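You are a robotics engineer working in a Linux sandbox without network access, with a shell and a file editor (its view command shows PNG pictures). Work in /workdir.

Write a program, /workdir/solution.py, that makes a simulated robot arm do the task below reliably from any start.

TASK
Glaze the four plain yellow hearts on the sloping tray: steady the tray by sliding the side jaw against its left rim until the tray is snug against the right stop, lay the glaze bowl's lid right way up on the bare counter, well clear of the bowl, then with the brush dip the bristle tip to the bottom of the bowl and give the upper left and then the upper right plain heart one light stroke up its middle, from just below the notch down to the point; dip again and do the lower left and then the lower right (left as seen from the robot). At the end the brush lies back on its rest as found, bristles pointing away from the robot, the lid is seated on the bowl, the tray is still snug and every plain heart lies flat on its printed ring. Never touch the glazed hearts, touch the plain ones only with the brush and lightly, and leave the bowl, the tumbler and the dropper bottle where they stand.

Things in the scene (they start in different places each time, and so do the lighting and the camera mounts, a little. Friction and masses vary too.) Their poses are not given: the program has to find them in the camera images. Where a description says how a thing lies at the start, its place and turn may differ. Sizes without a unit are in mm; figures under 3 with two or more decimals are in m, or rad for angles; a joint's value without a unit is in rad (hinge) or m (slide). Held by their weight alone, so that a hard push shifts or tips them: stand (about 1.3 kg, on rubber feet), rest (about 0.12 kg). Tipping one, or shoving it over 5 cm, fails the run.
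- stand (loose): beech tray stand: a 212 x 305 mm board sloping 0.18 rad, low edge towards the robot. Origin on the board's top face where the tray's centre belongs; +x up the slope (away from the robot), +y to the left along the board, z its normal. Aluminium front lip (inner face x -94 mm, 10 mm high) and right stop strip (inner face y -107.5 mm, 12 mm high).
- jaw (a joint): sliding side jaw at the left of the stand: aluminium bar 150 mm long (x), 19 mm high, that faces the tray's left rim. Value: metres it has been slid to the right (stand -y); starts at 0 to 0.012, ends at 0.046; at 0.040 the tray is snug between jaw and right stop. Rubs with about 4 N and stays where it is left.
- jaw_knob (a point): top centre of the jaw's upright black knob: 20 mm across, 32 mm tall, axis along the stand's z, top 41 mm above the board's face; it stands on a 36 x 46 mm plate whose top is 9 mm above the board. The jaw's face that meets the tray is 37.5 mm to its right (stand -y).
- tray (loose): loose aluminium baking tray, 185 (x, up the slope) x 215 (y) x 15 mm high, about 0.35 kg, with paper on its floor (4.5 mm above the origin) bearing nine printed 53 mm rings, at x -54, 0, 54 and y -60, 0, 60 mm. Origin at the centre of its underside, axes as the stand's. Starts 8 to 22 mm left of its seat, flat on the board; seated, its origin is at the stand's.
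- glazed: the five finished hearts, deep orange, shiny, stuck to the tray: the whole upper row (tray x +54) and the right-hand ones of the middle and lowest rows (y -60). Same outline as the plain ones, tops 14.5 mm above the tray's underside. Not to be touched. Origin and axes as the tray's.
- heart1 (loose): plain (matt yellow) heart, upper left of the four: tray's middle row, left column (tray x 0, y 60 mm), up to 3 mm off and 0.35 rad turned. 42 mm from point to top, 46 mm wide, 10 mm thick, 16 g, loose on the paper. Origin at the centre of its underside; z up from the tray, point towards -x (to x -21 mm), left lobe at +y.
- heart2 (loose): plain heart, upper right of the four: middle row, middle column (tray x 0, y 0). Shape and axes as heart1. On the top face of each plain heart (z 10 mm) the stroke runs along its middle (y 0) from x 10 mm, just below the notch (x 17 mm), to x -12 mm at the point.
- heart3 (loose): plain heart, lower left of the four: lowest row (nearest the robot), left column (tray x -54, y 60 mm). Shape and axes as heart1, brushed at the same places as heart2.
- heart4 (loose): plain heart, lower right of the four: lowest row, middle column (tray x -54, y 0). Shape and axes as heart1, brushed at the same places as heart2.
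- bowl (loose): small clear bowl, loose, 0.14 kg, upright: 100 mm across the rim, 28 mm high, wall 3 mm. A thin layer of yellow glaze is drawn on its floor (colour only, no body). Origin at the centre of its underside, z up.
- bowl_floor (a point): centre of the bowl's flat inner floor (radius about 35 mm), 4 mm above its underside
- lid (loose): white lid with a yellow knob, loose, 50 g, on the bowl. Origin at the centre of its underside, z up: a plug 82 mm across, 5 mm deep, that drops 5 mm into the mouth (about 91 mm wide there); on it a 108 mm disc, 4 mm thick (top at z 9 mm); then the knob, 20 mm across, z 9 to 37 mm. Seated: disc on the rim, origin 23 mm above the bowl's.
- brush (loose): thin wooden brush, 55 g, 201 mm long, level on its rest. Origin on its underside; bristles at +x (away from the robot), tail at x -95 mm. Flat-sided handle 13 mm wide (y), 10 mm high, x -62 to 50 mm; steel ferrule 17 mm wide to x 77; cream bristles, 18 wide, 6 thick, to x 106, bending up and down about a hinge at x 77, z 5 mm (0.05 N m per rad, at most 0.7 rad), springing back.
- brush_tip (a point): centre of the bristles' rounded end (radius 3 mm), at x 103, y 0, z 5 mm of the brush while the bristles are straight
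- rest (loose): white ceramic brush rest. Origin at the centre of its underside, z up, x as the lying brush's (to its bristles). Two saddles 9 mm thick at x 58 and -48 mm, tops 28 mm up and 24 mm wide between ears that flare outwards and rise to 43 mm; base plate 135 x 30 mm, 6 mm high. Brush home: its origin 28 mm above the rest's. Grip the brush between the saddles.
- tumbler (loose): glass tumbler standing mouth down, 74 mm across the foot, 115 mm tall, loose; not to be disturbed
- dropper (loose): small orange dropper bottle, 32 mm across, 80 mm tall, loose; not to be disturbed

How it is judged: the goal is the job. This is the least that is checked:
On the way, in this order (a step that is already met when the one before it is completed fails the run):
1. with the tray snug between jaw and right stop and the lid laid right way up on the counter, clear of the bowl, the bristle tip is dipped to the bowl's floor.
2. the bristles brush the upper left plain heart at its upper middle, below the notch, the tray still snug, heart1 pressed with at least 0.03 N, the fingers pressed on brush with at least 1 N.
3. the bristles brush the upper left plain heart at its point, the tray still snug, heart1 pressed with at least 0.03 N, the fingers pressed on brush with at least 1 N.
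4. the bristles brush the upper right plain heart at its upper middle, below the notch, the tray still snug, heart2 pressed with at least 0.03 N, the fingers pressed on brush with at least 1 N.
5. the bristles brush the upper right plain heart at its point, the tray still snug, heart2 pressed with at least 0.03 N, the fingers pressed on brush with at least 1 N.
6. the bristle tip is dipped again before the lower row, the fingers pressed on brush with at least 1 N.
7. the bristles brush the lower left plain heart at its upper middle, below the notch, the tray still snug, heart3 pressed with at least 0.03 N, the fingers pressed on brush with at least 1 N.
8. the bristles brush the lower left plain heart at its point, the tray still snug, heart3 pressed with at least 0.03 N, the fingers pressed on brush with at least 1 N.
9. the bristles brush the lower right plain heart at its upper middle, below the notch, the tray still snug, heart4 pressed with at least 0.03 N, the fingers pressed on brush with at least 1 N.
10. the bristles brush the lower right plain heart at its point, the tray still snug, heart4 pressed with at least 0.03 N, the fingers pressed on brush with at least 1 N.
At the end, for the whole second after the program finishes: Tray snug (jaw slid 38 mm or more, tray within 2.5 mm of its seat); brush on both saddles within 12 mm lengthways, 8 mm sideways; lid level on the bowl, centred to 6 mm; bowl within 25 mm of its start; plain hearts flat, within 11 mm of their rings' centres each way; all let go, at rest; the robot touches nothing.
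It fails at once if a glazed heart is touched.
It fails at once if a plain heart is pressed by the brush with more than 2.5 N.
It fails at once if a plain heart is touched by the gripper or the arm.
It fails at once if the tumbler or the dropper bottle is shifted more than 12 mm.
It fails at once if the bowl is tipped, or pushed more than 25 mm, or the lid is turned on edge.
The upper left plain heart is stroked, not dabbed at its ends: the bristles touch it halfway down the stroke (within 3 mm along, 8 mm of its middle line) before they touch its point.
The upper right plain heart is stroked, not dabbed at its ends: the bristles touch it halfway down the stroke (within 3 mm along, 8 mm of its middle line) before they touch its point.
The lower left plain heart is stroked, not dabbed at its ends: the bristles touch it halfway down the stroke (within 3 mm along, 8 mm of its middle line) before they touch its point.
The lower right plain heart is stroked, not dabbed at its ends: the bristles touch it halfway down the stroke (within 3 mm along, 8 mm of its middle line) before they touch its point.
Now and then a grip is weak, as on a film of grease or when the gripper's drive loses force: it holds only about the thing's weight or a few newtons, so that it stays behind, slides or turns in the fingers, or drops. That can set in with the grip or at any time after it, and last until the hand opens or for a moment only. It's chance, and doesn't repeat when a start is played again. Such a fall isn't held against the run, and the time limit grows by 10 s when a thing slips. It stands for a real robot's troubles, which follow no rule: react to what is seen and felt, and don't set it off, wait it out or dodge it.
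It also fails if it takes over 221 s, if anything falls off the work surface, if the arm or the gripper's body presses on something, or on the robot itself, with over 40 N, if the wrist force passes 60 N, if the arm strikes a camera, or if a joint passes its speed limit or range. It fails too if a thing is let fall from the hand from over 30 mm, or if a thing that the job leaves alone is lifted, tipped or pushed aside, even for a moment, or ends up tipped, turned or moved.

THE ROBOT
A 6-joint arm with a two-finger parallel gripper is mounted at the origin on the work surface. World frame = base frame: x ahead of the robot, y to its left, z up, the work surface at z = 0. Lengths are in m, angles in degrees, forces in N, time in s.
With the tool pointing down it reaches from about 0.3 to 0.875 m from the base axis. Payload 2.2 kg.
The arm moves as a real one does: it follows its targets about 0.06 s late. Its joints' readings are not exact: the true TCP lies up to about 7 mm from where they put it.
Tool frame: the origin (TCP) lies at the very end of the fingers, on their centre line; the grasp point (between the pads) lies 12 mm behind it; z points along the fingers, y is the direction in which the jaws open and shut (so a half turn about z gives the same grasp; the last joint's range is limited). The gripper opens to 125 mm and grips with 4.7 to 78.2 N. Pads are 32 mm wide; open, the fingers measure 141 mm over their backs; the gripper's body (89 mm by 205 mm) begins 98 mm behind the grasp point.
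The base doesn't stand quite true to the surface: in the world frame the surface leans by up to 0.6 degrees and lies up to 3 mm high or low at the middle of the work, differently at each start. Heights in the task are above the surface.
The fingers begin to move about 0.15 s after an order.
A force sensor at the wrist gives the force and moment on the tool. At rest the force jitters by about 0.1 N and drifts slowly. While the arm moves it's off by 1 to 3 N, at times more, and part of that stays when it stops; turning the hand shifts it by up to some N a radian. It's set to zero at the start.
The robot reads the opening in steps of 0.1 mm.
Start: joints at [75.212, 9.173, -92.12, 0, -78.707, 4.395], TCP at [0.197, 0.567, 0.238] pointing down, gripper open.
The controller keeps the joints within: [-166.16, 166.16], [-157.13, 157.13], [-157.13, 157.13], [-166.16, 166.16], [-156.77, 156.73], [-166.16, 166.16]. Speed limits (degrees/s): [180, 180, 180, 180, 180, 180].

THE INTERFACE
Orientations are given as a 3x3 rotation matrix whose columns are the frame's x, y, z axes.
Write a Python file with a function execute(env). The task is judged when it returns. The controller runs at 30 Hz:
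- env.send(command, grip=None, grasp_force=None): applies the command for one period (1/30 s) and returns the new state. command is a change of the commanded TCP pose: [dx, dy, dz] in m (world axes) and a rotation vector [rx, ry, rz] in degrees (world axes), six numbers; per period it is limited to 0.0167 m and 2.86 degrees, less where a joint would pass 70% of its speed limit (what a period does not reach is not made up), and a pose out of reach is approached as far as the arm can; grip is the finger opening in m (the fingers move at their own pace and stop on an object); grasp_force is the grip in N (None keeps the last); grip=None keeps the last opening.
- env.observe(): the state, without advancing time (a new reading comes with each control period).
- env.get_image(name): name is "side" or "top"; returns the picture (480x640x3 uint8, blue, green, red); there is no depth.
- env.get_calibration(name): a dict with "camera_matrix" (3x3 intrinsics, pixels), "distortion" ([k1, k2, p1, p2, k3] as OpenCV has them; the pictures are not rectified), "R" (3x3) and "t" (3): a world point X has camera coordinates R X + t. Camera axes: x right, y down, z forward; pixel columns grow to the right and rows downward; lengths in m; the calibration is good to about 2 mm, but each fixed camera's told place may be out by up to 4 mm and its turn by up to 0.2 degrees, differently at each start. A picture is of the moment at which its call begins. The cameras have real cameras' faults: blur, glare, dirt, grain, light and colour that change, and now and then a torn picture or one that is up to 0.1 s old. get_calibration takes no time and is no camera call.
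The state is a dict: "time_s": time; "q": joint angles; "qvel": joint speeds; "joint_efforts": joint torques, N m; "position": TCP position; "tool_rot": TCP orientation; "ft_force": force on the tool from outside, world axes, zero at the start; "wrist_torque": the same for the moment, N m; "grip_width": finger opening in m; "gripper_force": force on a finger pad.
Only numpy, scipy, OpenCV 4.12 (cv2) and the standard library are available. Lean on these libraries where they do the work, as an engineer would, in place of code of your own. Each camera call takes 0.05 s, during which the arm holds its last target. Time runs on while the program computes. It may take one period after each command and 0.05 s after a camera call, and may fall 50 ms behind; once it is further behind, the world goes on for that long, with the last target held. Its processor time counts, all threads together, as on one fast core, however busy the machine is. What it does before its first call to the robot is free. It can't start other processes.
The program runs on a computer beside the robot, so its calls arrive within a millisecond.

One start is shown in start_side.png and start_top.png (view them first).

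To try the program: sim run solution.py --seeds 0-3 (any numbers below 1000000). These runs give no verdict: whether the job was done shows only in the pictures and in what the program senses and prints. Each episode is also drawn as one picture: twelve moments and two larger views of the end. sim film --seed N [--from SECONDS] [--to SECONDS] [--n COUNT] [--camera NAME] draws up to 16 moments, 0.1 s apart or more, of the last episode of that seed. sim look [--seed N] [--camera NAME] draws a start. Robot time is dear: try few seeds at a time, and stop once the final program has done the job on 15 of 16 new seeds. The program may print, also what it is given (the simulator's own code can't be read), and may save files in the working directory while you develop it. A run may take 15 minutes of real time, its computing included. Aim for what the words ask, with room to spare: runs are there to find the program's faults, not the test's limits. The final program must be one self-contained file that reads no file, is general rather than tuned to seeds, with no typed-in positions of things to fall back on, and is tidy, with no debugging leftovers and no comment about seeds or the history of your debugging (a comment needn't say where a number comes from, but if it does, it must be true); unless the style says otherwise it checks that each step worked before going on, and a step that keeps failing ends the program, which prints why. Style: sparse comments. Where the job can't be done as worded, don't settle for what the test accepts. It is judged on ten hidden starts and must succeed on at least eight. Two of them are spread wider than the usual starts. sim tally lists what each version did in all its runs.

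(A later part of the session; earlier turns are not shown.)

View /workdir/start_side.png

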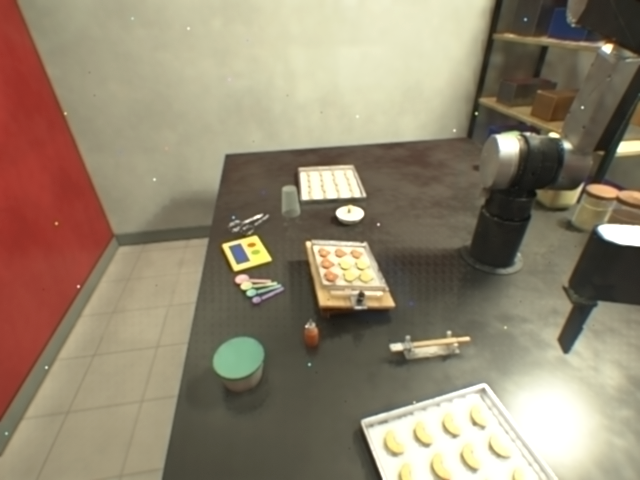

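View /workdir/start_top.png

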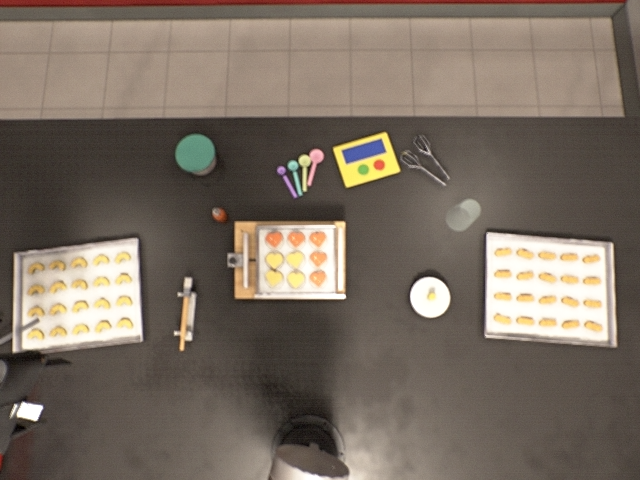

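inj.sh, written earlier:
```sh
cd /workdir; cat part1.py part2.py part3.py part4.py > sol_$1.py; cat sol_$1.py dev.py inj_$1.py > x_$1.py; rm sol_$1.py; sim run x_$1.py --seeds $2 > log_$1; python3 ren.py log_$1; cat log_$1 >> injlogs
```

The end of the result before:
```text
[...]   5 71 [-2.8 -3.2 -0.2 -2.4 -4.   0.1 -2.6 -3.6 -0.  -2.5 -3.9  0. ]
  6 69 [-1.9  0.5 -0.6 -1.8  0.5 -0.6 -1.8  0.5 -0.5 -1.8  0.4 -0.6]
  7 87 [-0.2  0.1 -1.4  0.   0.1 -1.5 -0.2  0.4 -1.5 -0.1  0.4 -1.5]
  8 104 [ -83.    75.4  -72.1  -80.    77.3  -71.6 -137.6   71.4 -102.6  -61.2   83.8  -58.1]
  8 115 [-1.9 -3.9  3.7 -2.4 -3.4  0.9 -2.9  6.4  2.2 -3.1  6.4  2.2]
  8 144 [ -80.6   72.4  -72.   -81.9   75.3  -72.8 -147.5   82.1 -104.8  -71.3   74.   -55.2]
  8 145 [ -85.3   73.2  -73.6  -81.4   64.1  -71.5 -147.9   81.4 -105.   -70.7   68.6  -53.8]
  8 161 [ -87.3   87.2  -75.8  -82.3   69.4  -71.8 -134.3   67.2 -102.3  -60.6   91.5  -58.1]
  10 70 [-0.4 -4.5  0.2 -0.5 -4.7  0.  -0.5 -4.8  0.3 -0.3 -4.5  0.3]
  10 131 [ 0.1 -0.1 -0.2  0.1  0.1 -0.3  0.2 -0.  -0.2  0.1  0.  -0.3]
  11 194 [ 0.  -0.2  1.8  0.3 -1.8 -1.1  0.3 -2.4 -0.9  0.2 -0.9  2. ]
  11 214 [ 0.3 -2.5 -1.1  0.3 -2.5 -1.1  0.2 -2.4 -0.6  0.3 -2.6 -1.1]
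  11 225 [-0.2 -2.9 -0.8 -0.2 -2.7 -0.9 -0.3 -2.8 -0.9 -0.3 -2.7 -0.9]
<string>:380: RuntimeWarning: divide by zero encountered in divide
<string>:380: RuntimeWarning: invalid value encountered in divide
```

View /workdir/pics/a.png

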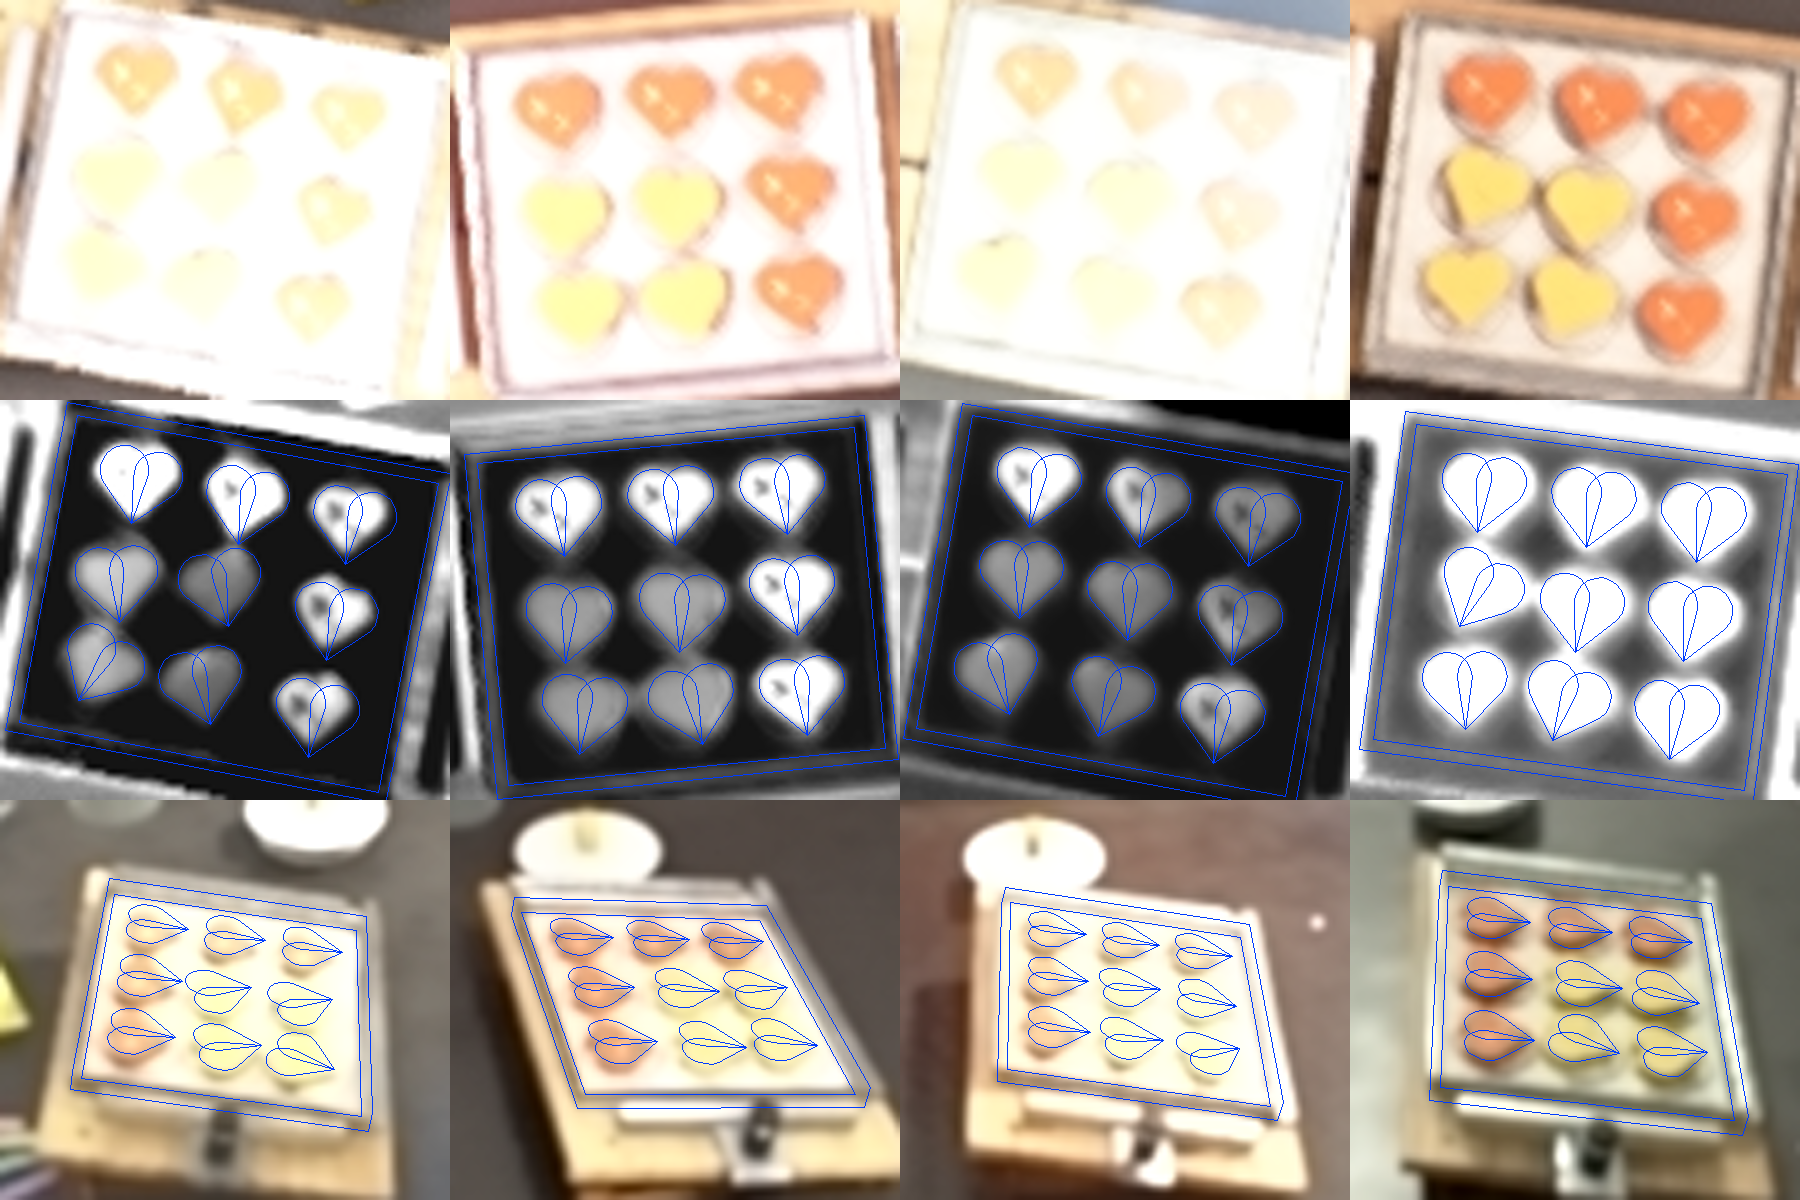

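```bash
cd /workdir; python3 - <<'E'
s=open('part2.py').read()
a=s.index("def find_lid");b=s.index("def resting_model")
s=s[:a]+'''def find_lid(top, side, height, allowed):
    """Centre of the lid, supposing its underside is at the given height."""
    disc = Plan.template(LID[:1], {"disc": 1.0}, 63, 63)
    plans = [Plan(camera, height + 8) for camera in (top, side)]
    above, aside = (plan.match(plan.bgr.max(2), disc) for plan in plans)
    blue, green, red = cv2.split(cv2.blur(plans[0].bgr, (15, 15)))
    tint = (np.abs(green - red) + np.abs(green - blue)) / (green + 20)
    score, x, y = Plan.peak((above + 0.4 * cv2.dilate(aside, np.ones((7, 15))) - 0.5 * tint) * allowed)
    if score < 0.6:
        raise Failed("the lid is not to be seen")
    return fit([top], lambda x, y: placed(pose(x, y, height), LID), (x, y), (1, 1), rounds=6)


def fit_bowl(top, near):
    return fit([top], lambda x, y: placed(pose(x, y), BOWL), near, (1, 1), rounds=6, margin=3)


'''+s[b:]
s=s.replace('''def fit_hearts(''','''def fit_tray(top, stand):
    """The tray's pose, refined on the glazed hearts, which are stuck to it."""
    def tray(x, y):
        return stand_pose(*stand[:3]) @ pose(x, y)

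    def focus(x, y):
        return placed(tray(x, y), [("", prism(circle(*heart, 23), HEART_TOP)) for heart in GLAZED])

    return tray(*fit([top], lambda x, y: placed(tray(x, y), tray_model(RINGS)), (0, stand[3]), (1, 1), focus,
                     margin=1, by_warmth=True))


def fit_hearts(''')
s=s.replace('''    return pose(*min((fit([top, side], model, s, (1, 1, 1, 0.01, 0.015), on_backdrop=True) for s in starts), key=misfit))
''','''    fits = [fit([top, side], model, start, (1, 1, 1, 0.01, 0.015), on_backdrop=True) for start in starts]
    x, y, z, yaw, pitch = min(fits, key=misfit)
    return pose(x, y, 0, yaw) if z < 6 else pose(x, y, z, yaw, pitch)
''')
open('part2.py','w').write(s)
E
cat > part4.py <<'E'


# ---------------------------------------------------------------- the job

class Job:
    PARK = tool_down(pose(190, 520, 220, 1.0))
    CLEAR = 165.0
    STROKE_ANGLE = 0.7
    STROKE_DEPTH = 5.0
    DIP_PITCH = 0.78

    def __init__(self, env):
        self.top, self.side = Camera(env, "top"), Camera(env, "side")
        self.arm = Arm(env)
        self.offsets = {}
        self.bearing = 24.0
        self.lid_settled = False
        self.brush_is_home = True
        self.gripped = self.hold = None  # the brush in the tool's frame: as gripped, as last seen
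        self.surface = None  # how much higher than expected the last heart was felt
        self.doubts, self.regrip = 0, False

    def run(self):
        self.attempt("finding the things", self.survey)
        self.attempt("steadying the tray", self.steady_tray)
        self.attempt("opening the bowl", self.open_bowl)
        for row in ((0, 1), (2, 3)):
            self.attempt("dipping", self.dip)
            for i in row:
                self.attempt(f"stroking heart {i + 1}", self.stroke, i)
        self.attempt("putting the brush back", self.return_brush)
        self.attempt("closing the bowl", self.close_bowl)
        self.check_tray()

    def attempt(self, name, step, *args):
        for _ in range(5):
            try:
                return step(*args)
            except Failed as trouble:
                print(f"{self.arm.state['time_s']:.1f} s, {name}: {trouble}")
                self.doubts += isinstance(trouble, Slipped)
                self.surface = None
        raise GaveUp(f"{name} keeps failing")

    def at(self, station):
        """Use the arm's offset as felt at a station, or failing that at the stand."""
        self.arm.set_offset(self.offsets.get(station, self.offsets["stand"]))

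    def go(self, goal):
        """Travel with empty fingers, keeping away from the arm's own base."""
        a, b = self.arm.target[:2, 3], goal[:2, 3]
        nearest = a + (b - a) * np.clip(-a @ (b - a) / max((b - a) @ (b - a), 1), 0, 1)
        via = []
        if norm(nearest) < min(310, norm(a) - 5, norm(b) - 5):
            via = [tool_down(pose(*(360 * nearest / norm(nearest)), self.CLEAR))]
        self.arm.travel(goal, self.CLEAR, via)

    def look(self):
        """Take the arm out of the way and take both pictures."""
        if norm(local(self.PARK, self.arm.target)) > 80:
            self.go(self.PARK)
        self.top.shoot(8)
        self.side.shoot(5)

    def survey(self):
        self.look()
        self.stand = find_stand(self.top)
        reach = Plan.distance((0, 0))
        clear = (Plan.distance(self.stand) > 150) & (reach > 250) & (reach < 830)
        self.lid = self.bowl = find_lid(self.top, self.side, LID_SEAT, clear)
        self.rest = find_rest(self.top, self.side, clear)
        self.home = pose(*self.rest[:2], BRUSH_HOME, self.rest[2])
        self.wood = wood_evidence(self.top, self.home)
        self.side.t[:2] += side_shift(self.side, resting_model(*self.rest))
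        clear = (Plan.distance(self.bowl) > 165) & (Plan.distance(self.stand) > 235) & (Plan.distance(self.rest) > 200)
        self.lid_place = bare_counter(self.top, 80, clear, self.bowl - (165, 0))
        self.lid_yaw = np.arctan2(self.bowl[1], self.bowl[0])

    # ---- the tray

    def steady_tray(self):
        arm = self.arm
        stand = stand_pose(*self.stand[:3])
        _, left, normal = stand[:3, :3].T
        knob = stand @ pose(0, KNOB_Y - self.stand[4])
        arm.fingers(0, 40, wait=False)
        self.go(tool_down(knob @ pose(z=57)))
        height = local(knob, arm.touch(-normal, 32, "the jaw's knob"))[2]
        arm.set_offset(arm.offset + (41 - height) * normal)
        for waypoint in ((0, 0, 49), (0, 35, 49), (0, 35, 14)):
            arm.move(tool_down(knob @ pose(*waypoint)))
        arm.wait(0.2)
        zero = arm.wait(0.2)
        arm.touch(-left, 34, "the jaw's knob")
        arm.shift(left)
        arm.touch(-normal, 10, "the jaw's plate")
        stopped = self.push_jaw(left, zero)
        felt = self.feel_knob(stand)

        self.look()
        self.stand = fit_stand(self.top, (*self.stand[:3], 0, JAW_SNUG))
        gap, jaw = self.stand[3:]
        if gap > (7 if stopped else 3) or jaw + gap < JAW_SNUG - 5:
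            self.stand = fit_stand(self.top, self.stand)
            self.bearing = 34.0
            raise Failed(f"the tray is not snug (gap {gap:.1f} mm, jaw at {jaw:.1f} mm)")
        self.tray = fit_tray(self.top, self.stand)
        self.hearts = fit_hearts(self.top, self.tray, RINGS)
        inside = [("", apply(self.tray, prism(rect(-80, 80, -86, 88), HEART_TOP)))]
        self.side.t[0] += side_shift(self.side, placed(self.tray, tray_model(self.hearts)),
                                     focus=lambda *_: inside, margin=1, by_warmth=True)[0]
        self.offsets["stand"] = arm.offset + apply(self.tray, (0, KNOB_Y - JAW_SNUG, 41)) - felt

    def push_jaw(self, left, zero):
        """Slide the jaw until it stops, bearing down on it: unloaded, the stand slides as easily as the jaw."""
        arm = self.arm
        ahead = np.cross(left, UP)

        def bear(advance):
            force = (arm.wrench - zero)[:3]
            give = UP * np.clip(0.025 * (force[2] - self.bearing), -0.3, 0.3) + ahead * 0.025 * (force @ ahead)
            arm.step(shifted(arm.target, give - advance * left))
            return force @ left

        for _ in range(24):
            bear(0)
        start = arm.pose[:3, 3] @ left
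        for _ in range(180):
            stopped = bear(1 / 3) > 8.0
            if stopped or start - arm.pose[:3, 3] @ left > JAW_SNUG + 5:
                break
        # The loaded arm is sprung: bringing its target to where it is unloads it without a jerk.
        for _ in range(2):
            arm.move(shifted(arm.pose, -1.5 * left), speed=14.0)
            arm.wait(0.1)
        return stopped

    def feel_knob(self, stand):
        """Top centre of the knob, felt from its left and from its front."""
        arm = self.arm
        x, y, z = stand[:3, :3].T
        arm.shift(3 * z + 2 * y, speed=20.0)
        arm.shift(12 * z + 4 * y)
        left = local(stand, arm.touch(-y, 14, "the jaw's knob", speed=7.0))[1] - 18
        for waypoint in ((0, left + 24, 26), (-43, left + 24, 26), (-43, left, 26)):
            arm.move(tool_down(stand @ pose(*waypoint)))
        front = local(stand, arm.touch(x, 34, "the jaw's knob"))[0] + 26
        arm.shift(-8 * x)
        return apply(stand, (front, left, 41))

    def check_tray(self):
        stand = fit_stand(self.top, self.stand)
        hearts = fit_hearts(self.top, fit_tray(self.top, stand), self.hearts)
        if stand[3] - self.stand[3] > 2.5:
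            raise GaveUp("the tray is no longer snug")
        if np.abs(hearts - RINGS)[:, :2].max() > 10:
            raise GaveUp("a plain heart has left its ring")

    # ---- the lid

    def lid_distance(self):
        return norm(self.lid - self.bowl)

    def lid_height(self):
        """The lid may lie on the bowl, lean on it or lie on the counter."""
        return float(np.interp(self.lid_distance(), (50, 105), (LID_SEAT, 0)))

    def see_lid(self):
        self.look()
        near = np.minimum(Plan.distance(self.bowl), Plan.distance(self.lid_place)) < 170
        self.lid = find_lid(self.top, self.side, LID_SEAT / 2, near)
        self.lid = find_lid(self.top, self.side, self.lid_height(), near)

    def pick_lid(self):
        """Grip the knob, finding it by touch the first time or if it is askew; returns the TCP's height on the lid."""
        arm = self.arm
        lid = pose(*self.lid, self.lid_height(), self.lid_yaw)
        askew = 7 < self.lid_distance() < 110
        unsure = askew or "bowl" not in self.offsets
        self.at("bowl")
        arm.fingers(0 if unsure else 44, wait=False)
        self.go(tool_down(lid @ pose(z=60 if askew else 48)))
        if unsure:
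            error = 37 - local(lid, arm.touch(-UP, 46 if askew else 24, "the lid's knob"))[2]
            arm.set_offset(arm.offset + error * UP)
            arm.move(tool_down(lid @ pose(z=43)))
            arm.fingers(44)
        grip = 20 if askew else 14
        arm.move(tool_down(lid @ pose(z=grip)), speed=80.0)
        if unsure:
            arm.centre_on(20, "the lid's knob")
            self.offsets.setdefault("bowl", arm.offset)
        arm.grasp(20, 25, "the lid's knob")
        return grip

    def move_lid(self, place, height):
        """Carry the lid low to a place and, whatever happens on the way, look where it has ended up."""
        arm = self.arm
        self.lid_settled = False
        try:
            grip = self.pick_lid()
            arm.shift(UP * (LID_SEAT + 32 - self.lid_height()), speed=120.0)
            self.at("bowl")
            arm.move(tool_down(pose(*place, LID_SEAT + 32 + grip, self.lid_yaw)), speed=200.0)
            arm.reach(tool_down(pose(*place, height + grip + 18, self.lid_yaw)))
            contact = arm.touch(-UP, 34, "the lid's place", speed=12.0)
            self.lid_settled = contact[2, 3] - grip - height < 2
        finally:
            arm.fingers(46)
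            self.see_lid()

    def open_bowl(self):
        if self.lid_distance() < 140:
            self.move_lid(self.lid_place, 0)
        if self.lid_distance() < 140:
            raise Failed("the lid is not clear of the bowl")
        self.bowl = fit_bowl(self.top, self.bowl)
        for camera in (self.top, self.side):
            camera.backdrop = camera.image
        self.view = self.best_view()

    def close_bowl(self):
        def seated():
            return self.lid_distance() < (5 if self.lid_settled else 3)

        if 12 < self.lid_distance() < 110:
            self.move_lid(self.lid_place, 0)
        if self.lid_distance() > 110:
            self.bowl = fit_bowl(self.top, self.bowl)
        if not seated():
            self.move_lid(self.bowl, LID_SEAT)
        if not seated():
            raise Failed(f"the lid is {self.lid_distance():.1f} mm off the bowl's centre")

    # ---- holding the brush

    def tool_for(self, brush):
        return brush @ inv(self.hold)

    def tool_for_tip(self, tip):
        return self.tool_for(tip @ pose(*-np.array(TIP)))

    def in_front(self, across):
        """A tool pose over the bare counter between the arm's base and the stand."""
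        return tool_down(pose(max(self.tray[0, 3] - 185, 310), self.tray[1, 3] + across, self.CLEAR))

    def best_view(self):
        """The place in front of the stand where the side camera sees the darkest, plainest ground behind the brush."""
        def cost(across):
            tool = self.in_front(across)
            around = np.mgrid[-110:111:5, 0:1, -30:31:5].reshape(3, -1).T
            uv = self.side.project(apply(pose(*tool[:3, 3], 0, 0.5), around)).astype(np.float32)
            ground = cv2.remap(self.side.backdrop, uv[None], None, cv2.INTER_LINEAR)
            return ground.mean() + 1.5 * ground.std(1).mean() + 0.15 * abs(across - 60)

        return self.in_front(min(range(-60, 201, 20), key=cost))

    def carry(self, goal):
        """Carry the brush; to and from the bowl's side the way leads round the stand, not over the hearts."""
        here, there = (local(self.tray, T)[1] < -125 for T in (self.arm.target, goal))
        self.arm.travel(goal, self.CLEAR, [self.in_front(-150)] if here != there else [])

    def pick_brush(self, brush, tilt, depth, feel):
        """Grip the handle with the TCP the given depth past its axis; if asked, first find it by touch."""
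        arm = self.arm
        normal = brush[:3, 2]
        grip = tool_down(pose(GRIP_X, 0, 5, 0, -tilt) @ pose(z=-depth))
        feeler = brush @ tool_down(pose(GRIP_X, 0, 10, 0, -tilt) @ pose(16 if tilt else 0))
        if feel:
            arm.fingers(0, wait=False)
            self.go(shifted(feeler, 13 * normal))
            error = (feeler - arm.touch(-normal, 28, "the brush"))[:3, 3] @ normal
            arm.set_offset(arm.offset + error * normal)
            arm.shift(6 * normal)
            arm.fingers(38)
        elif norm(local(brush @ grip, arm.target)) > 40:
            arm.fingers(38, wait=False)
            self.go(shifted(feeler, 13 * normal))
        arm.move(brush @ grip, speed=60.0)
        if feel:
            arm.centre_on(13, "the brush")
        arm.grasp(13, 45, "the brush")
        self.hold = self.gripped = inv(grip)
        self.doubts, self.regrip, self.brush_is_home, self.surface = 0, False, False, None

    def grip_is_weak(self):
        return self.arm.state["gripper_force"] < 0.4 * self.arm.force

    def see_hold(self):
        """Show the side camera the brush, slanted as for a stroke; True if it has slipped badly."""
        arm = self.arm
        view = self.view.copy()
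        view[:3, :3] = (pose(pitch=self.STROKE_ANGLE - SLOPE) @ inv(self.gripped))[:3, :3]
        self.at("stand")
        self.carry(view)
        self.side.shoot(5)
        slip = see_held_brush(self.side, arm.pose, arm.pose @ self.gripped)
        self.hold = self.gripped @ about_grip(*slip)
        return (np.abs(slip) > (13, 16, 0.16)).any()

    def check_hold(self):
        if self.see_hold() or self.grip_is_weak() or self.doubts > 1:
            self.regrip = True
            raise Slipped("the brush needs a new grip")

    def lay_on_rest(self):
        """Put the held brush on its rest; False if it sits too badly in the fingers for that."""
        arm = self.arm
        slip = inv(self.gripped) @ self.hold
        if abs(pitch_of(slip)) < 0.1 and abs(slip[0, 3]) < 7:
            self.hold = self.gripped
        tool = self.tool_for(self.home)
        tilt = np.arcsin(tool[:3, 2] @ self.home[:3, 0])
        if not (elbow_room(tool) > 295 and -0.5 < tilt < 0.8 and -14 < local(self.home, tool)[0] < 34):
            return False
        self.at("rest")
        if norm(local(tool, arm.target)) > 70:
            self.carry(shifted(tool, 45 * UP))
        arm.reach(shifted(tool, 16 * UP))
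        contact = arm.touch(-UP, 32, "the rest", limit=1.0)
        self.brush_is_home = abs(local(self.home, contact @ self.hold)[2]) < 3
        arm.fingers(38)
        return True

    def lay_on_counter(self):
        """Lower a badly held brush on to bare counter with a light grip, so that it pivots flat."""
        arm = self.arm
        clear = (Plan.distance(self.stand) > 250) & (Plan.distance(self.rest) > 150) & (Plan.distance(self.lid) > 170)
        place = bare_counter(self.top, 115, clear, self.view[:2, 3])
        level = pose(*place, 0, np.arctan2(place[1], place[0]))
        tilts = [t for t in np.arange(-0.4, 0.45, 0.05) if elbow_room(tool_down(level @ pose(pitch=-t))) > 320]
        tilt = min(tilts, key=lambda t: abs(pitch_of(tool_down(pose(pitch=-t)) @ self.hold)))
        tool = tool_down(level @ pose(pitch=-tilt))
        lowest = min(apply(tool @ self.hold, [(-95, 0, 0), (106, 0, 0)])[:, 2].min(), -8)
        self.carry(shifted(tool, (14 - lowest) * UP))
        arm.force = 5.0
        arm.probe(-UP, 24 - lowest, limit=5.0, speed=15.0)
        arm.fingers(38)

    def see_stray_brush(self):
        """Look for the brush: its pose, or None if it lies properly on its rest."""
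        self.look()
        yaw = self.rest[2]

        def lying(x, y, along, across, turn):
            return pose(x, y, BRUSH_HOME, yaw) @ pose(along, across, 0, turn)

        def model(x, y, *shift):
            return placed(pose(x, y, 0, yaw), REST) + placed(lying(x, y, *shift), BRUSH)

        seen = fit([self.top], model, (*self.rest[:2], 0, 0, 0), (1, 1, 1, 1, 0.01), rounds=4)
        if 4 < norm(seen[:2] - self.rest[:2]) < 20:
            self.rest[:2] = self.home[:2, 3] = seen[:2]
        self.brush_is_home = False
        if wood_evidence(self.top, lying(*seen)) < 0.4 * self.wood:
            return find_fallen_brush(self.top, self.side, self.home)
        if (np.abs(seen[2:]) > (9, 7, 0.1)).any():
            return lying(*seen)
        self.brush_is_home = True
        return None

    def bring_brush_home(self):
        """Get the brush on to its rest from wherever it is, in the hand or fallen."""
        for _ in range(3):
            if self.arm.held_width and not self.lay_on_rest():
                self.lay_on_counter()
            stray = None if self.brush_is_home else self.see_stray_brush()
            if stray is None:
                return
            print(f"fetching the brush from {stray[:3, 3].round()}")
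            self.at("bowl" if norm(stray[:2, 3] - self.bowl) < 150 else "stand")
            self.pick_brush(stray, 0.0, 3.3, feel=True)
            self.regrip = True
            self.arm.shift(30 * UP, speed=80.0)
        raise Failed("the brush will not stay on its rest")

    def take_brush(self):
        """Have the brush firmly in hand; a grip that has slipped is renewed on the rest."""
        if self.arm.held_width and not self.regrip:
            return
        self.bring_brush_home()
        tilt = next((t for t in np.arange(0.4, 0.1, -0.04)
                     if elbow_room(self.home @ tool_down(pose(GRIP_X, 0, -6, 0, -t))) > 320), 0.1)
        self.at("rest")
        self.pick_brush(self.home, tilt, 12, feel="rest" not in self.offsets)
        self.offsets["rest"] = self.arm.offset
        self.arm.shift(40 * UP, speed=100.0)
        if self.grip_is_weak():
            self.regrip = True
            raise Slipped("the grip has gone weak")

    def return_brush(self):
        if self.arm.held_width:
            self.see_hold()
        self.bring_brush_home()
        if norm(local(self.PARK, self.arm.target)) > 80 and self.see_stray_brush() is not None:
            raise Failed("the brush does not lie on its rest")

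    # ---- glazing

    def dip(self):
        arm = self.arm
        self.take_brush()
        self.check_hold()
        floor = pose(*self.bowl, 7, self.lid_yaw / 2, self.DIP_PITCH)
        self.at("bowl")
        self.surface = None
        self.carry(self.tool_for_tip(shifted(floor, 40 * UP)))
        blocked = arm.probe(-UP, 27, speed=30.0) is not None
        depth = None if blocked else arm.bend_bristles(-UP, 29, 0.14, 0.65)
        height = apply(arm.target @ self.hold, TIP)[2] + (depth or 0) - floor[2, 3]
        arm.wait(0.3)
        arm.rise(self.CLEAR)
        if depth is None or abs(height) > 11:
            raise Slipped("the bristles did not meet the bowl's floor")

    def stroke(self, i):
        arm = self.arm
        self.take_brush()
        x, y, turn = self.hearts[i]
        face = self.tray @ pose(x, y, HEART_TOP, np.clip(turn, -0.35, 0.35))
        along, across, normal = face[:3, :3].T

        def above(height):
            return self.tool_for_tip(face @ pose(9, 0, 3 + height, 0, self.STROKE_ANGLE))

        if self.surface is None:
            self.check_hold()
            self.carry(above(28))
        else:
            arm.reach(above(28))
        self.side.shoot(3)
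        turned = abs(likeliest_slip(self.side, arm.pose, arm.pose @ self.hold, 1.3)[2]) > 0.12
        # A glance against the tray can mislead, so it counts only once for each grip.
        if self.grip_is_weak() or (turned and not self.doubts):
            raise Slipped("the grip on the brush is in doubt")

        arm.move(above(12), speed=80.0)
        depth = arm.bend_bristles(-normal, 28, 0.105, 0.5)
        surface = apply(inv(face) @ arm.target @ self.hold, TIP)[2] - 3 + (depth or 0)
        if depth is None or abs(surface - (self.surface or 0)) > (10.5 if self.surface is None else 4.5):
            arm.shift(40 * normal, speed=100.0)
            raise Slipped("the bristles did not meet the heart where they should")
        self.surface = surface
        arm.shift((depth - self.STROKE_DEPTH) * normal, speed=20.0)
        arm.wait(0.1)
        # Bent, the bristles reach 3 mm further: their tip runs from x 12 to -16 on the heart.
        felt = arm.shift(-28 * along, speed=28.0)
        arm.wait(0.15)
        arm.shift(32 * normal, speed=80.0)
        arm.wait(0.3)
        load = felt[len(felt) * 3 // 5:].mean(0) - arm.wait(0.3)
        if load[:3] @ normal + 10 * abs(load[3:] @ across) < 0.2:
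            raise Slipped("the bristles were not felt on the heart")


def execute(env):
    try:
        Job(env).run()
    except GaveUp as reason:
        print(f"stopped: {reason}")
    else:
        print("done")
E
sed -i 's/_G.setdefault/_G.setdefault/; s/"_spy(Job,.see_lid.*//' dev.py
python3 - <<'E'
s=open('/workdir/dev.py').read()
s=s.replace("'off',j.offsets.get('bowl')","'off',j.offsets.get('bowl'),j.lid_settled").replace("'off',j.offsets['stand'],","'off',j.offsets['stand'],'tray',local(stand_pose(*j.stand[:3]),j.tray),")
s=s.replace("def execute(env):","_spy(Job,'best_view',lambda r,j:print('view',r[:3,3]-j.tray[:3,3]))\n_spy(Job,'lay_on_rest',lambda r,j:print(_T(),'laid',r,j.brush_is_home))\ndef execute(env):")
open('/workdir/dev.py','w').write(s)
E
export OMP_NUM_THREADS=1 OPENBLAS_NUM_THREADS=1; python3 t9.py 0 20 | cut -c1-170
echo 'DROP=lambda j,a,p: a.held_width==20 and 25<norm(p[:2]-j.bowl)<40' > inj_A.py
echo '' > inj_E.py
(bash inj.sh A 7 & bash inj.sh E 8 & bash inj.sh B 18 & bash inj.sh D 11 & wait); for k in A E B D; do grep -v -e '^ *$' -e 'data/r_' -e 'printed:' log_$k; done
```

```text
0 [471.35  31.87  -0.19  15.2    6.31] [386.12 296.72  -0.  ] [ 561.8  -310.57] [-166.   -1.] lid [1.27 0.84] rest [0.67 0.29] [4.7  1.6  0.34]
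1 [591.77 117.     0.18  20.08   3.77] [367.02 377.44  -0.33] [ 619.03 -317.19] [-166.   -1.] lid [1.28 0.91] rest [0.57 0.27] [2.62 2.18 0.35]
2 [581.55 -80.95  -0.16   7.21   8.85] [424.97 260.58   0.02] [ 448.95 -324.68] [-167.    1.] lid [1.23 0.87] rest [0.62 0.32] [0.94 5.32 0.26]
3 [558.59 -16.89   0.04  13.25   4.07] [449.02 406.36  -0.13] [ 458.72 -355.55] [-168.   -1.] lid [1.27 0.91] rest [0.59 0.26] [3.57 1.27 0.33]
4 [558.77  17.33  -0.17  21.49  -2.59] [487.04 396.98  -0.01] [ 490.71 -311.86] [-167.   -0.] lid [1.27 0.83] rest [0.68 0.28] [4.6  2.98 0.38]
5 [584.31  27.02  -0.09  11.72   5.97] [484.87 257.12   0.2 ] [ 503.83 -315.72] [-168.    1.] lid [1.28 0.91] rest [0.5  0.27] [5.14 2.4  0.1 ]
6 [570.79 100.23  -0.05  18.54   2.61] [430.65 410.69   0.32] [ 474.02 -315.64] [-165.    1.] lid [1.23 0.88] rest [0.64 0.29] [4.62 3.83 0.34]
7 [606.31 -50.42  -0.11   8.42  13.68] [429.98 295.93  -0.1 ] [ 601.27 -307.3 ] [-166.    1.] lid [1.19 0.84] rest [0.62 0.29] [2.65 1.89 0.35]
8 [544.5  -51.87   0.11  17.09   4.1 ] [483.76 362.21  -0.01] [ 534.11 -382.08] [-165.    1.] lid [1.24 0.84] rest [0.57 0.29] [2.55 1.95 0.34]
9 [590.19  41.35   0.11  17.85   6.29] [428.8  374.59  -0.28] [ 440.6  -336.58] [-168.    1.] lid [1.28 0.9 ] rest [0.51 0.27] [3.1  3.71 0.38]
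10 [567.75 -48.55  -0.14  18.25   5.79] [470.41 378.94  -0.25] [ 517.48 -279.65] [-166.    1.] lid [1.26 0.94] rest [0.71 0.28] [3.79 2.5  0.27]
11 [460.64 -97.41  -0.19  12.48   0.18] [375.98 408.64   0.1 ] [ 481.5  -336.26] [-166.    3.] lid [1.13 0.85] rest [0.44 0.27] [4.33 2.1  0.44]
12 [550.88  24.93  -0.13  24.04   3.85] [456.54 387.34  -0.34] [ 583.63 -276.5 ] [-167.    1.] lid [1.2  0.66] rest [0.64 0.28] [3.26 4.94 0.35]
13 [592.69  20.93  -0.09  14.66   2.27] [485.69 373.63   0.14] [ 542.94 -331.74] [-168.   -1.] lid [1.23 0.9 ] rest [0.63 0.34] [3.   4.04 0.31]
14 [528.55   7.34   0.15  22.01  -3.78] [419.14 248.14   0.17] [ 608.96 -199.29] [-165.  -17.] lid [1.23 0.76] rest [0.6  0.31] [1.85 1.95 0.19]
15 [580.89  31.47  -0.18  20.67   6.65] [476.03 287.01  -0.17] [ 523.33 -193.27] [-166.    1.] lid [1.24 0.67] rest [0.64 0.31] [2.42 3.49 0.19]
16 [552.14  38.98  -0.06  25.26  -3.2 ] [454.43 270.3    0.25] [ 430.07 -332.1 ] [-166.   -1.] lid [1.12 0.65] rest [0.59 0.3 ] [2.25 3.88 0.29]
17 [469.77 -49.94  -0.05  12.59   5.33] [538.3  306.79   0.01] [ 544.2  -391.19] [-166.    1.] lid [1.26 0.91] rest [0.62 0.29] [3.82 3.06 0.32]
18 [605.54 -55.15  -0.17  17.97   1.86] [455.92 287.05   0.23] [ 502.25 -321.52] [-166.    1.] lid [1.21 0.94] rest [0.52 0.27] [6.73 4.38 0.4 ]
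19 [578.28  33.84  -0.17  22.27   5.16] [493.46 336.67  -0.04] [ 439.32 -231.4 ] [-166.    0.] lid [1.18 0.76] rest [0.6  0.28] [2.57 0.78 0.34]
seed 7: ran (169.54 s, 3.41 s of it while the program computed)
  peaks (forces smoothed over 0.04 s; joint_speed as a share of its limit): {'wrist_N': 24.84, 'joint_speed': 0.47}
    0.0 stand [606.31 -50.42  -0.11   8.42  13.68] lid [ 601.27 -307.3 ] rest [429.98 295.93  -0.1 ] place [ 435. -306.]
    18.6 stopped True
    26.7 stand [606.21 -50.55  -0.11   0.74  39.73] off [-0.41 -4.13  0.59] tray [-2.45  0.51 -0.  ] hearts [-1.1  -1.94 -0.19 -1.1   0.53  0.37  1.47  0.42 -0.21 -2.57  0.36 -0.3 ]
    43.4 lid [ 599.74 -306.25] bowl [ 601.27 -307.3 ] off [-0.66 -4.61  4.78] False
    43.4 s, opening the bowl: it slid out of the fingers
    50.3 INJECT [ 575.59 -304.87   69.71]
    55.8 lid [ 489.87 -311.35] bowl [ 601.27 -307.3 ] off [-0.66 -4.61  4.78] False
    55.8 s, opening the bowl: it slid out of the fingers
    70.7 lid [ 435.76 -305.85] bowl [ 601.27 -307.3 ] off [-0.66 -4.61  4.78] True
    view [-185.     60.    111.44]
    80.4 picked [0.06 0.59 1.26] [ 0.4 12. ]
    90.9 bend 6.0 surface err 0.6 83.3:[-4.9  0.1  0.1]
    99.8 bend 5.9 surface err -0.3 94.4:[-4.6 -0.1  0. ]
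          drag 0.018 Fn 0.31
    107.9 bend 5.9 surface err -0.7 
          drag 0.018 Fn 0.26
    120.2 bend 6.2 surface err 0.6 112.5:[-4.9  0.2  0.1]
    128.9 bend 5.9 surface err 0.2 123.6:[-4.6 -0.2 -0.1]
          drag 0.018 Fn 0.27
    136.6 bend 5.9 surface err -0.0 
          drag 0.014 Fn 0.33
    147.8 laid True True
    150.4 seen [ 1.74 -2.27 -3.71  3.41 -0.01] wood 1.08
    150.4 returned 142.0:[-4.9 -0.   0.1]
    166.7 lid [ 601.29 -307.57] bowl [ 601.84 -307.83] off [-0.66 -4.61  4.78] True
    end hearts moved [ 0.08  0.09 -0.    0.23 -0.22  0.04  0.1   0.12 -0.02 -0.02  0.25 -0.02] stand [-0.02  0.05 -0.   -0.08  0.06] rest [ 0.24  0.83 -0.01]
    done
    q3 min -134 q6 -19 83
seed 7 drawn, picture: /workdir/pics/film_70_7.png
1 run
seed 8: ran (150.57 s, 3.48 s of it while the program computed)
  peaks (forces smoothed over 0.04 s; joint_speed as a share of its limit): {'wrist_N': 25.51, 'joint_speed': 0.42}
    0.0 stand [544.5  -51.87   0.11  17.09   4.1 ] lid [ 534.11 -382.08] rest [483.76 362.21  -0.01] place [ 369. -381.]
    19.2 stopped True
    26.8 stand [544.24 -51.95   0.11   3.1   39.82] off [ 3.66 -3.35  3.81] tray [-0.2   3.12 -0.  ] hearts [-0.45 -1.84 -0.25 -2.4   1.92 -0.12  0.26  0.2   0.3  -2.37 -1.09 -0.33]
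    46.7 lid [ 368.91 -381.29] bowl [ 534.11 -382.08] off [ 1.33 -6.61  4.  ] True
    view [-185.     60.    111.04]
    56.1 picked [ 3.69 -1.75  5.66] [ 0.4 12. ]
    66.5 bend 5.8 surface err 3.3 59.1:[-3.6 -4.1 -2. ]
    74.7 bend 5.9 surface err 3.9 69.9:[-3.6 -3.7 -2.2]
          drag 0.002 Fn 0.49
    81.8 bend 5.7 surface err 3.7 
          drag 0.011 Fn 0.42
    93.6 bend 5.8 surface err 3.3 86.3:[-2.7 -4.  -1.8]
    101.8 bend 5.9 surface err 4.4 97.0:[-3.2 -3.7 -2.2]
          drag 0.006 Fn 0.49
    109.0 bend 5.7 surface err 5.6 
          drag 0.002 Fn 0.08
    112.0 s, stroking heart 4: the bristles were not felt on the heart
    118.1 bend 5.9 surface err 3.7 113.3:[-3.6 -3.8 -2. ]
          drag 0.006 Fn 0.54
    128.6 laid True True
    131.1 seen [-0.15 -0.91  1.06  2.36 -0.01] wood 1.04
    131.1 returned 122.5:[-3.7 -3.8 -2. ]
    147.8 lid [ 534.69 -383.15] bowl [ 534.13 -383.05] off [ 1.33 -6.61  4.  ] True
    end hearts moved [-0.09  0.   -0.   -0.08 -0.06 -0.01  0.06 -0.1   0.02 -0.01 -0.03 -0.  ] stand [ 0.04  0.01 -0.    0.    0.08] rest [ 0.09  0.48 -0.01]
    done
    q3 min -131 q6 -22 77
seed 8 drawn, picture: /workdir/pics/film_73_8.png
1 run
seed 18: ran (225.02 s, 3.58 s of it while the program computed)
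  peaks (forces smoothed over 0.04 s; joint_speed as a share of its limit): {'wrist_N': 24.19, 'joint_speed': 0.43}
    0.0 stand [605.54 -55.15  -0.17  17.97   1.86] lid [ 502.25 -321.52] rest [455.92 287.05   0.23] place [ 336. -321.]
    19.6 stopped True
    27.4 stand [605.93 -54.95  -0.17   2.74  39.98] off [5.86 0.32 1.36] tray [ 1.28  4.57 -0.  ] hearts [-4.29 -1.19  0.34  1.26  1.84  0.38  0.9  -1.53 -0.25  0.77  3.46  0.42]
    47.3 lid [ 336.54 -321.4 ] bowl [ 502.25 -321.52] off [ 3.8  -2.9   2.95] True
    view [-185.    120.    110.77]
    56.8 picked [5.23 3.04 3.3 ] [ 0.4 12. ]
    63.5 INJECT [ 435.84 -302.98   84.01]
    64.2 s, dipping: it slid out of the fingers
    68.3 seen [ 0.32 -0.83 -2.58  2.79  0.01] wood 0.01
    fetching the brush from [ 421. -297.   22.]
    78.9 picked [ 3.73 -2.95  3.3 ] [0.  3.3]
    86.2 laid True False
    88.7 seen [ 0.79 -0.11  0.82  0.12 -0.01] wood 0.40
    93.1 picked [5.23 3.04 3.3 ] [ 0.4 12. ]
    93.8 s, dipping: the grip has gone weak
    97.1 laid True True
    97.5 picked [5.23 3.04 3.3 ] [ 0.4 12. ]
    107.4 bend 6.2 surface err 4.8 59.5:[-5.   1.2  0.1] 100.3:[-1.6  1.5  0.2]
    115.3 bend 6.0 surface err 5.8 110.7:[-1.5  1.3 -0.1]
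          drag -0.001 Fn 0.22
    122.3 bend 6.2 surface err 5.1 
          drag 0.004 Fn 0.39
    134.2 bend 6.2 surface err 4.1 127.0:[-1.3  1.5 -0. ]
    142.3 bend 6.0 surface err 4.4 137.5:[-1.6  1.5 -0.1]
          drag 0.006 Fn 0.34
    146.9 s, stroking heart 4: the grip on the brush is in doubt
    154.2 bend 5.8 surface err 3.1 148.7:[-1.1  1.3  0.1]
          drag 0.012 Fn 0.54
    164.4 laid True True
    167.0 seen [ 0.49 -0.62  1.74  1.37 -0.01] wood 0.36
    167.0 s, putting the brush back: the brush does not lie on its rest
    167.0 seen [ 0.46 -0.62  1.88  1.32 -0.01] wood 0.43
    167.0 returned 158.8:[-1.3  1.3 -0.2]
    184.6 lid [ 508.58 -311.7 ] bowl [ 501.8  -322.39] off [ 3.8  -2.9   2.95] True
    184.6 s, closing the bowl: the lid is 12.7 mm off the bowl's centre
    205.9 lid [ 336.42 -321.08] bowl [ 501.8  -322.39] off [ 3.8  -2.9   2.95] True
    222.2 lid [ 506.64 -317.38] bowl [ 505.79 -315.65] off [ 3.8  -2.9   2.95] True
    end hearts moved [ 0.05  0.27 -0.01  0.17  0.18  0.03 -0.09  0.18 -0.03 -0.05 -0.23 -0.01] stand [ 0.02 -0.06  0.    0.07 -0.14] rest [ 0.62  0.21 -0.01]
    done
    q3 min -137 q6 -20 52
seed 18 drawn, picture: /workdir/pics/film_71_18.png
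1 run
seed 11: ran (165.09 s, 3.89 s of it while the program computed)
  peaks (forces smoothed over 0.04 s; joint_speed as a share of its limit): {'wrist_N': 25.21, 'joint_speed': 0.41}
    0.0 stand [460.64 -97.41  -0.19  12.48   0.18] lid [ 481.5  -336.26] rest [375.98 408.64   0.1 ] place [ 315. -333.]
    20.1 stopped True
    28.2 stand [460.68 -97.05  -0.19   3.83  37.57] off [-0.63 -1.12  7.12] tray [1.3  4.91 0.  ] hearts [ 1.05 -2.05  0.17 -0.59 -1.51  0.08  1.03  0.85  0.42 -0.98 -0.67 -0.01]
    48.0 lid [ 314.13 -333.34] bowl [ 481.5  -336.26] off [-2.03 -3.13  5.99] True
    view [-152.86  200.    110.77]
    55.6 picked [-0.39 -3.42 -1.5 ] [-0.35 12.    1.  ]
    58.5 s, dipping: the brush needs a new grip
    65.3 laid True False
    67.7 seen [ 0.76 -1.47 -1.64  2.47 -0.01] wood 1.33
    72.0 picked [-0.39 -3.42 -1.5 ] [ 0.4 12.   0. ]
    81.9 bend 5.6 surface err 6.3 58.5:[  4.3  -6.3 -42.1] 74.9:[-1.9 -7.   0.4]
    89.9 bend 5.8 surface err 7.0 85.4:[-1.8 -6.2  0.8]
          drag -0.002 Fn 0.08
    92.9 s, stroking heart 1: the bristles were not felt on the heart
    99.0 bend 5.6 surface err 7.1 94.5:[-1.7 -6.3  1. ]
          drag 0.008 Fn 0.21
    105.6 bend 5.6 surface err 6.6 
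          drag 0.015 Fn 0.32
    117.5 bend 5.6 surface err 5.1 110.3:[-1.7 -6.5  0.7]
    125.5 bend 5.6 surface err 6.6 121.0:[-1.9 -6.1  1. ]
          drag 0.010 Fn 0.42
    132.1 bend 5.8 surface err 7.3 
          drag 0.006 Fn 0.40
    142.9 laid True True
    145.3 seen [ 0.72 -1.37 -0.7   4.65 -0.01] wood 1.37
    145.3 returned 136.8:[-1.8 -6.4  0.6]
    161.7 lid [ 483.25 -339.62] bowl [ 480.9  -338.13] off [-2.03 -3.13  5.99] True
    end hearts moved [-0.08  0.12  0.    0.28  0.07 -0.01  0.11 -0.15  0.02  0.47 -0.11  0.01] stand [-0.05  0.12  0.   -0.09 -2.28] rest [ 0.44  1.21 -0.  ]
    done
    q3 min -135 q6 -31 83
seed 11 drawn, picture: /workdir/pics/film_72_11.png
1 run
```

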